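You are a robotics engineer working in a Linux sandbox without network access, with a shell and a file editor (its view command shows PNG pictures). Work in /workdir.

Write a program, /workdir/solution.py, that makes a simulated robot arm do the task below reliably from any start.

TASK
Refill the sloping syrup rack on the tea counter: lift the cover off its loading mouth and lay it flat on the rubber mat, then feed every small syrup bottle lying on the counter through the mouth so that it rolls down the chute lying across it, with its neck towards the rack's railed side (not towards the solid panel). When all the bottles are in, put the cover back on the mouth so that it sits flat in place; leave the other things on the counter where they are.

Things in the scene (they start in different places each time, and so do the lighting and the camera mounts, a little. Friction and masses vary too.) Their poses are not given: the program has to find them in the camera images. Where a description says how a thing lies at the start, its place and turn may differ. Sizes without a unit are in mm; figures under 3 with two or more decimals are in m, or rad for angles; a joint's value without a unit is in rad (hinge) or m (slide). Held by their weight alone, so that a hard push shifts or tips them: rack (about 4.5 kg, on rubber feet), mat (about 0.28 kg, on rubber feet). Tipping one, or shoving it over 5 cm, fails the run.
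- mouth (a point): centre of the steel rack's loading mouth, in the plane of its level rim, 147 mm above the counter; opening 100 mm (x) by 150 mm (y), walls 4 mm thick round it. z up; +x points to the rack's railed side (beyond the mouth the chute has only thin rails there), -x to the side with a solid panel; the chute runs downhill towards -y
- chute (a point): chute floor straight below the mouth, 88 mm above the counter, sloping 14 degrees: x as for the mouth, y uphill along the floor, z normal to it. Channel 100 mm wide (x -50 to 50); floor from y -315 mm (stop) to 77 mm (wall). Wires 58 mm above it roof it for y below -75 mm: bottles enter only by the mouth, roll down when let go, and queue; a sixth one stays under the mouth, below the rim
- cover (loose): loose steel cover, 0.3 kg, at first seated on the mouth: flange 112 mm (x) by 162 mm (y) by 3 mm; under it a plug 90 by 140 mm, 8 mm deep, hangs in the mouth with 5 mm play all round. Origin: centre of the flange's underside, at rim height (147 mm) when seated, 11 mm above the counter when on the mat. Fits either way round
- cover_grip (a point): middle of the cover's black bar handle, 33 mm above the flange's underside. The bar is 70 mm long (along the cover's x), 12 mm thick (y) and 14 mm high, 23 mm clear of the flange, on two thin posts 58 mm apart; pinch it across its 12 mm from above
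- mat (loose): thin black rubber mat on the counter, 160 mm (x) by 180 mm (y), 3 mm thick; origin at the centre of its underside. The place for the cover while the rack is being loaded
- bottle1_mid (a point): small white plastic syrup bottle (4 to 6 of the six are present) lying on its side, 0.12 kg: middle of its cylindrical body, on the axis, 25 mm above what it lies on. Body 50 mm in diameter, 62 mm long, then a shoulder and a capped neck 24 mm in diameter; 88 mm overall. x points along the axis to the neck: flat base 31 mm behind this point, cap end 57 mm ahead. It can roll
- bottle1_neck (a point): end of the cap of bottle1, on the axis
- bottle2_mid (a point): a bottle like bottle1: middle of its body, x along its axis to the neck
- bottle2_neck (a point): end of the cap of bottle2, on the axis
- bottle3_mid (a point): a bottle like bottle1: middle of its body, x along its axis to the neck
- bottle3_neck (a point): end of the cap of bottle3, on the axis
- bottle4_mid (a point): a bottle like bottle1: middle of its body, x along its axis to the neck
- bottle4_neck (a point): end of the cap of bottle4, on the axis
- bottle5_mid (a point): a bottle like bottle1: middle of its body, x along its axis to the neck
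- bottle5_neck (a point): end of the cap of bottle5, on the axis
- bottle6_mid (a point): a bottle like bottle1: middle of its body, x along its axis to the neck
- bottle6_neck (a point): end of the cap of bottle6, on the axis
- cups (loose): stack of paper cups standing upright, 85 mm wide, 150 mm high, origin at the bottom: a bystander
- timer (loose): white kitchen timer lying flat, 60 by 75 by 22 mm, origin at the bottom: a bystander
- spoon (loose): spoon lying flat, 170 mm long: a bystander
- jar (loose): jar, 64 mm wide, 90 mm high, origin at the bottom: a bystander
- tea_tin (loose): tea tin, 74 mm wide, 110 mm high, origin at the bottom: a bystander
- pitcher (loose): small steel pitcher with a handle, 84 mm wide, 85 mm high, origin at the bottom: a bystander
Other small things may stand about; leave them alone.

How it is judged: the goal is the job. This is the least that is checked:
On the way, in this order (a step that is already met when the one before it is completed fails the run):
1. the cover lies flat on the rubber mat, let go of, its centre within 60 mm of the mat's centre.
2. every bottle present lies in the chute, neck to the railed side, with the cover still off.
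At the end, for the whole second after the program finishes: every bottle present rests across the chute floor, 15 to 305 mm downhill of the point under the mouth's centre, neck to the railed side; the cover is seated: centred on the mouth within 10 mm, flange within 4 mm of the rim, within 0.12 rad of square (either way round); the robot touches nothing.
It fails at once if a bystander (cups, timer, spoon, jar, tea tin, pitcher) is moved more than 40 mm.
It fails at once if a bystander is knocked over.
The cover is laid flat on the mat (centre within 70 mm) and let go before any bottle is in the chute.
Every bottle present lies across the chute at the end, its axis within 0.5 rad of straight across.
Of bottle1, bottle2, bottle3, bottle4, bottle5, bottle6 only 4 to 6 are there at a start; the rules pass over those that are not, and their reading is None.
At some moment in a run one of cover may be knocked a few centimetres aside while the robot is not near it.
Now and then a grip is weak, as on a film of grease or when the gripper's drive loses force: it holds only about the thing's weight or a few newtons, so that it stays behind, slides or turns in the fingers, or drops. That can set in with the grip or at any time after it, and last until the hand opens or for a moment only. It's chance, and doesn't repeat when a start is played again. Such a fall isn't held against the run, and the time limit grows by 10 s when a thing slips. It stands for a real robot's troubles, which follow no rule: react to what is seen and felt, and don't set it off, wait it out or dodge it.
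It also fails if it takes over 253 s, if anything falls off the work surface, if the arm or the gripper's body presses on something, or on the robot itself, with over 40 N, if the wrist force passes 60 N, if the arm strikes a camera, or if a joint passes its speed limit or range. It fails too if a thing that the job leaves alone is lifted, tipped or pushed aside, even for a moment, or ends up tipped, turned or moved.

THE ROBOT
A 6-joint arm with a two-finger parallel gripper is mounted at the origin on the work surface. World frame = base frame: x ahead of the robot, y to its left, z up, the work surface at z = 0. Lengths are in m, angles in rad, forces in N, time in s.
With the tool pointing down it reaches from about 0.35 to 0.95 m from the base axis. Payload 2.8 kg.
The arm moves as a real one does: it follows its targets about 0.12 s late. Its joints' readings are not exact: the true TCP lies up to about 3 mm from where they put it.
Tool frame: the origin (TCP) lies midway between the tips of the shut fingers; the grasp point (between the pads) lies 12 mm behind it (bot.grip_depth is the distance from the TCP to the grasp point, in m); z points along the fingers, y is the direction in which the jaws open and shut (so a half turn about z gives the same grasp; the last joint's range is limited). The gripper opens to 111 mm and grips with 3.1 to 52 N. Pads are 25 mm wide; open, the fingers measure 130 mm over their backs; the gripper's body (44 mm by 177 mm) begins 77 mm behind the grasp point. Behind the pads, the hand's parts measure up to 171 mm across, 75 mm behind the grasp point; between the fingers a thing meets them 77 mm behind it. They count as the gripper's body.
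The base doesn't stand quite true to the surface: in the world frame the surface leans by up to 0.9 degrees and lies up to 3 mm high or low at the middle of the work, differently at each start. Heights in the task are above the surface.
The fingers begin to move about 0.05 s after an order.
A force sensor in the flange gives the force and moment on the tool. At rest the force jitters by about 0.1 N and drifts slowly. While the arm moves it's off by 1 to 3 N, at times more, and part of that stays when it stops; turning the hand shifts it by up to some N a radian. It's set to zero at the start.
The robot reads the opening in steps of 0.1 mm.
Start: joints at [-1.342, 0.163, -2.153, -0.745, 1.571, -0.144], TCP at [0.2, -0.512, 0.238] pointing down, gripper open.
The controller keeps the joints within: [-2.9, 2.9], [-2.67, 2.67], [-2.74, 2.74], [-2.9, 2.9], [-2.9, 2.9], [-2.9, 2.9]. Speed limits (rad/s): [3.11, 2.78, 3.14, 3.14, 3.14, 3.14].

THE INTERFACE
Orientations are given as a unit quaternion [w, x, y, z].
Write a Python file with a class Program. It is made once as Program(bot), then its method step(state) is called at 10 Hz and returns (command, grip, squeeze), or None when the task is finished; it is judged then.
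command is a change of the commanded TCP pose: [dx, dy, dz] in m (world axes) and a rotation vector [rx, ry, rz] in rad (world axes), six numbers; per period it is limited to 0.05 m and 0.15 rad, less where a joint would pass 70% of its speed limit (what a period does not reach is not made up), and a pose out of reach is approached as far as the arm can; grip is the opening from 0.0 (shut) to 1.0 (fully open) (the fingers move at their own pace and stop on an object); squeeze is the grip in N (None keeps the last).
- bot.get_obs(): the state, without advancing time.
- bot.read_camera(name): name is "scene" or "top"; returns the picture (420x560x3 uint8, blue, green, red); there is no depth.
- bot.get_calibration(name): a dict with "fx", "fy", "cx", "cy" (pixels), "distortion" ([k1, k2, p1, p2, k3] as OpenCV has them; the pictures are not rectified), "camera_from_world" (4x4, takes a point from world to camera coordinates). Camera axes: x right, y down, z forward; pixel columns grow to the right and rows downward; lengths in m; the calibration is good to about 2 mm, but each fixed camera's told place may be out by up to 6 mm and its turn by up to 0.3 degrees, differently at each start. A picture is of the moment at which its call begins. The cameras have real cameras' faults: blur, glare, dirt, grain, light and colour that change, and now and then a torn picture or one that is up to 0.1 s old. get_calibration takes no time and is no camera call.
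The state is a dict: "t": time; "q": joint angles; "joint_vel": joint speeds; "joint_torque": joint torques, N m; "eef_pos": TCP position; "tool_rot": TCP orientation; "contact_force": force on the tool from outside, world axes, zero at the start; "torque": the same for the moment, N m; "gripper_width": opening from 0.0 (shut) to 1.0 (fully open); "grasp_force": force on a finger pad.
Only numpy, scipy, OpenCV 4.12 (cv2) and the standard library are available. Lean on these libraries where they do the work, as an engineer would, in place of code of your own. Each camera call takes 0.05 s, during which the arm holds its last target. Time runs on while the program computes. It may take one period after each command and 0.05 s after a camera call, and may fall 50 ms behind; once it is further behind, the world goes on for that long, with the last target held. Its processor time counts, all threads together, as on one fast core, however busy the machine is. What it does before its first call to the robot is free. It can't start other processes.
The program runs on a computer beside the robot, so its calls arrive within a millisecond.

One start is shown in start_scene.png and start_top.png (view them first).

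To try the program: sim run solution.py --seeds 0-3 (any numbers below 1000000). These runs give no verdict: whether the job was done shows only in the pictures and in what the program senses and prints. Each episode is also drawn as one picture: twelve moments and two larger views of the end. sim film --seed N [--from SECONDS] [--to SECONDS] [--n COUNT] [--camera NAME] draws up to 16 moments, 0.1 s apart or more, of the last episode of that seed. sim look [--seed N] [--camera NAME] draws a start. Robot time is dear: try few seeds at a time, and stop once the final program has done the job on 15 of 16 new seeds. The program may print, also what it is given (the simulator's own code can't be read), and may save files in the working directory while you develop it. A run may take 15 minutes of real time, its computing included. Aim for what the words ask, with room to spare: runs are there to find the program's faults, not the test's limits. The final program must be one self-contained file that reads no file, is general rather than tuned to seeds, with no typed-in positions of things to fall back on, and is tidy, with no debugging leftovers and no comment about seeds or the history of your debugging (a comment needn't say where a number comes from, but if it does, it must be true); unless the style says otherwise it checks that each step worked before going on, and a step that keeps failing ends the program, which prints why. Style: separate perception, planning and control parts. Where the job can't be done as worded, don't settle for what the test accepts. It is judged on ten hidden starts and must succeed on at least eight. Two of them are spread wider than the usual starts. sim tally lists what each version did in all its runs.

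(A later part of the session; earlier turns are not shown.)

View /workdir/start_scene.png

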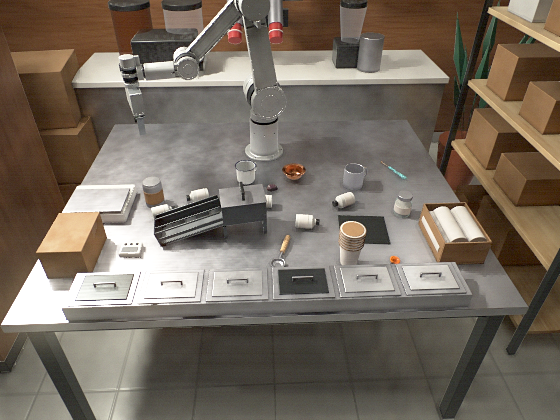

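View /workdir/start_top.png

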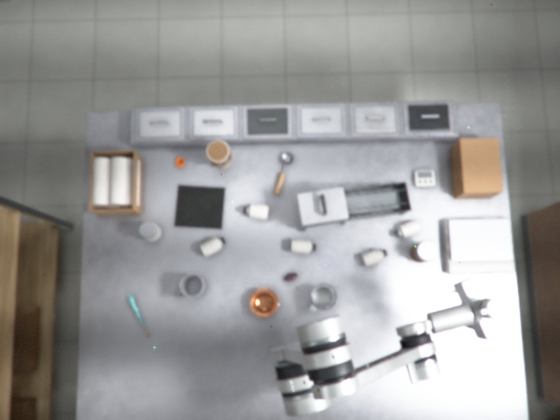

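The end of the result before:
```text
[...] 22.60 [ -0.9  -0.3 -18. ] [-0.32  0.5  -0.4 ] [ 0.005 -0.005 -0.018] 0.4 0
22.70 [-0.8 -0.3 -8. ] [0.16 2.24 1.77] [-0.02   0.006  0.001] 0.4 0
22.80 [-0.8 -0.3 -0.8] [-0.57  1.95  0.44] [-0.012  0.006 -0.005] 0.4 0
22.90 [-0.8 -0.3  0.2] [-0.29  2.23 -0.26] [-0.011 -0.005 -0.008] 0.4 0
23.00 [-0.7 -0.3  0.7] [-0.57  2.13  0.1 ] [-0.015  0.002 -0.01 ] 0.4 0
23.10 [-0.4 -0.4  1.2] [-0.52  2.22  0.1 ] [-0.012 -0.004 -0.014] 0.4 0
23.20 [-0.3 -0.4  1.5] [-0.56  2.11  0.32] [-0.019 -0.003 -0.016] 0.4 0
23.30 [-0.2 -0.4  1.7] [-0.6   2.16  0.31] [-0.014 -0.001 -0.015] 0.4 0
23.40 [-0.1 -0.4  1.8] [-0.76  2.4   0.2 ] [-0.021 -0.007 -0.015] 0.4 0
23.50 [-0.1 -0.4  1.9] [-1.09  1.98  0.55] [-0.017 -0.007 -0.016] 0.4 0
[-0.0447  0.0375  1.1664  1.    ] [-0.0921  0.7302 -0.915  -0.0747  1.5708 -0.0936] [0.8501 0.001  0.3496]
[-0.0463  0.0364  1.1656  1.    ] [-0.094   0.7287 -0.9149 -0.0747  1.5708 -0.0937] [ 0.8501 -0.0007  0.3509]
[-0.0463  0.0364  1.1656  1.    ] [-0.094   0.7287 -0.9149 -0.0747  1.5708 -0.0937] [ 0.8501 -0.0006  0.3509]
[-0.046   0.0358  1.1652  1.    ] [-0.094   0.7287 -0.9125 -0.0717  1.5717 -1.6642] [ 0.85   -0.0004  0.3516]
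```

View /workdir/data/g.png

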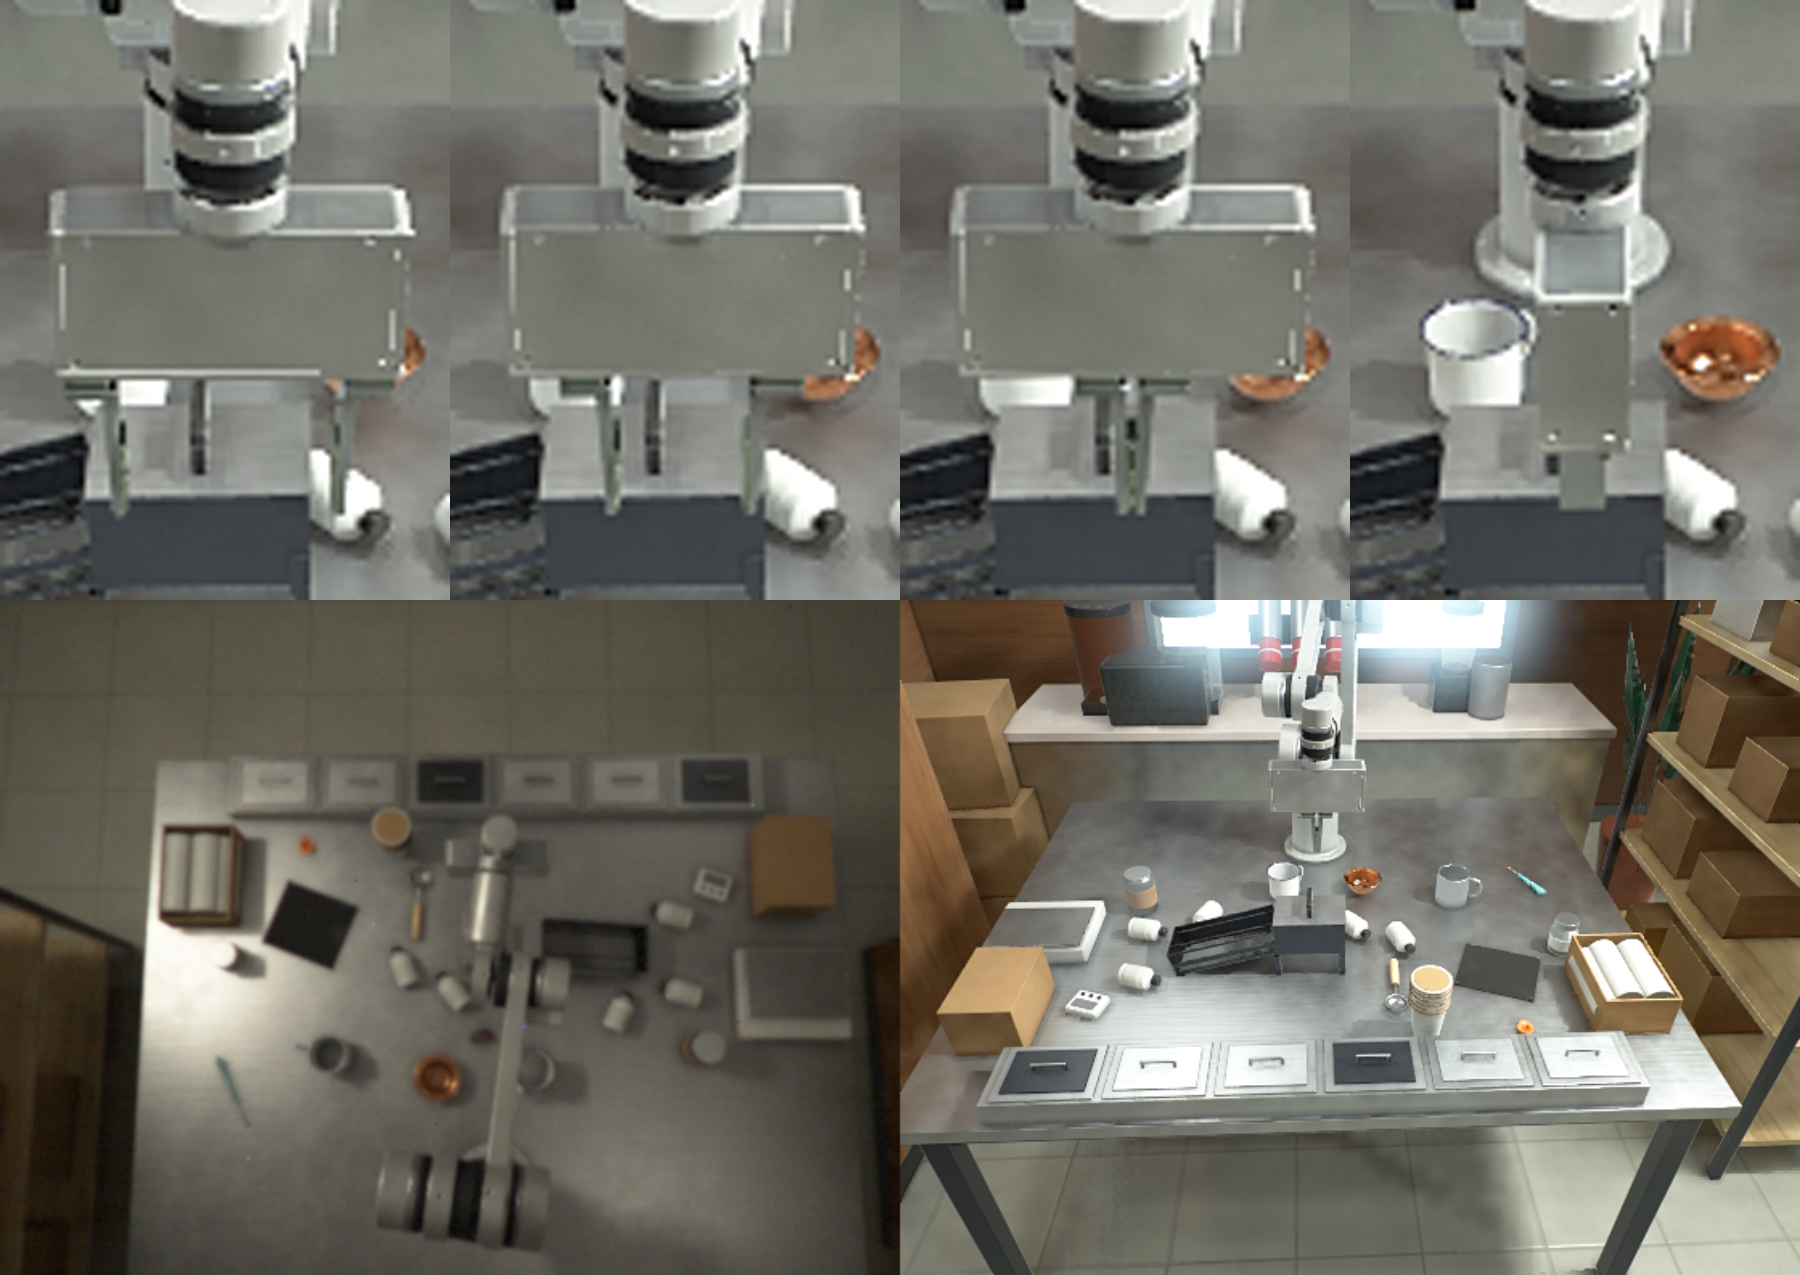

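```bash
cd /workdir; cat > v4.py <<'E'
import pickle,cv2,numpy as np
def L(k,n): return np.mean(pickle.load(open(f'data/s{k}.pkl','rb'))[n],0)
def z(im,u,v,w=150,h=85):
    c=im[v:v+h,u:u+w]; c=(255*(c/255)**.7).astype('uint8')
    return cv2.resize(c,None,fx=6,fy=6,interpolation=cv2.INTER_CUBIC)
cv2.imwrite('data/g.png',np.vstack([np.hstack([z(L(2,'scene'),135,165),z(L(2,'top'),280,175)]),np.hstack([z(L(13,'scene'),160,180),z(L(13,'top'),275,150)]),np.hstack([z(L(7,'scene'),160,180),z(L(11,'top'),285,160)])]))
E
python3 v4.py
```

View /workdir/data/g.png

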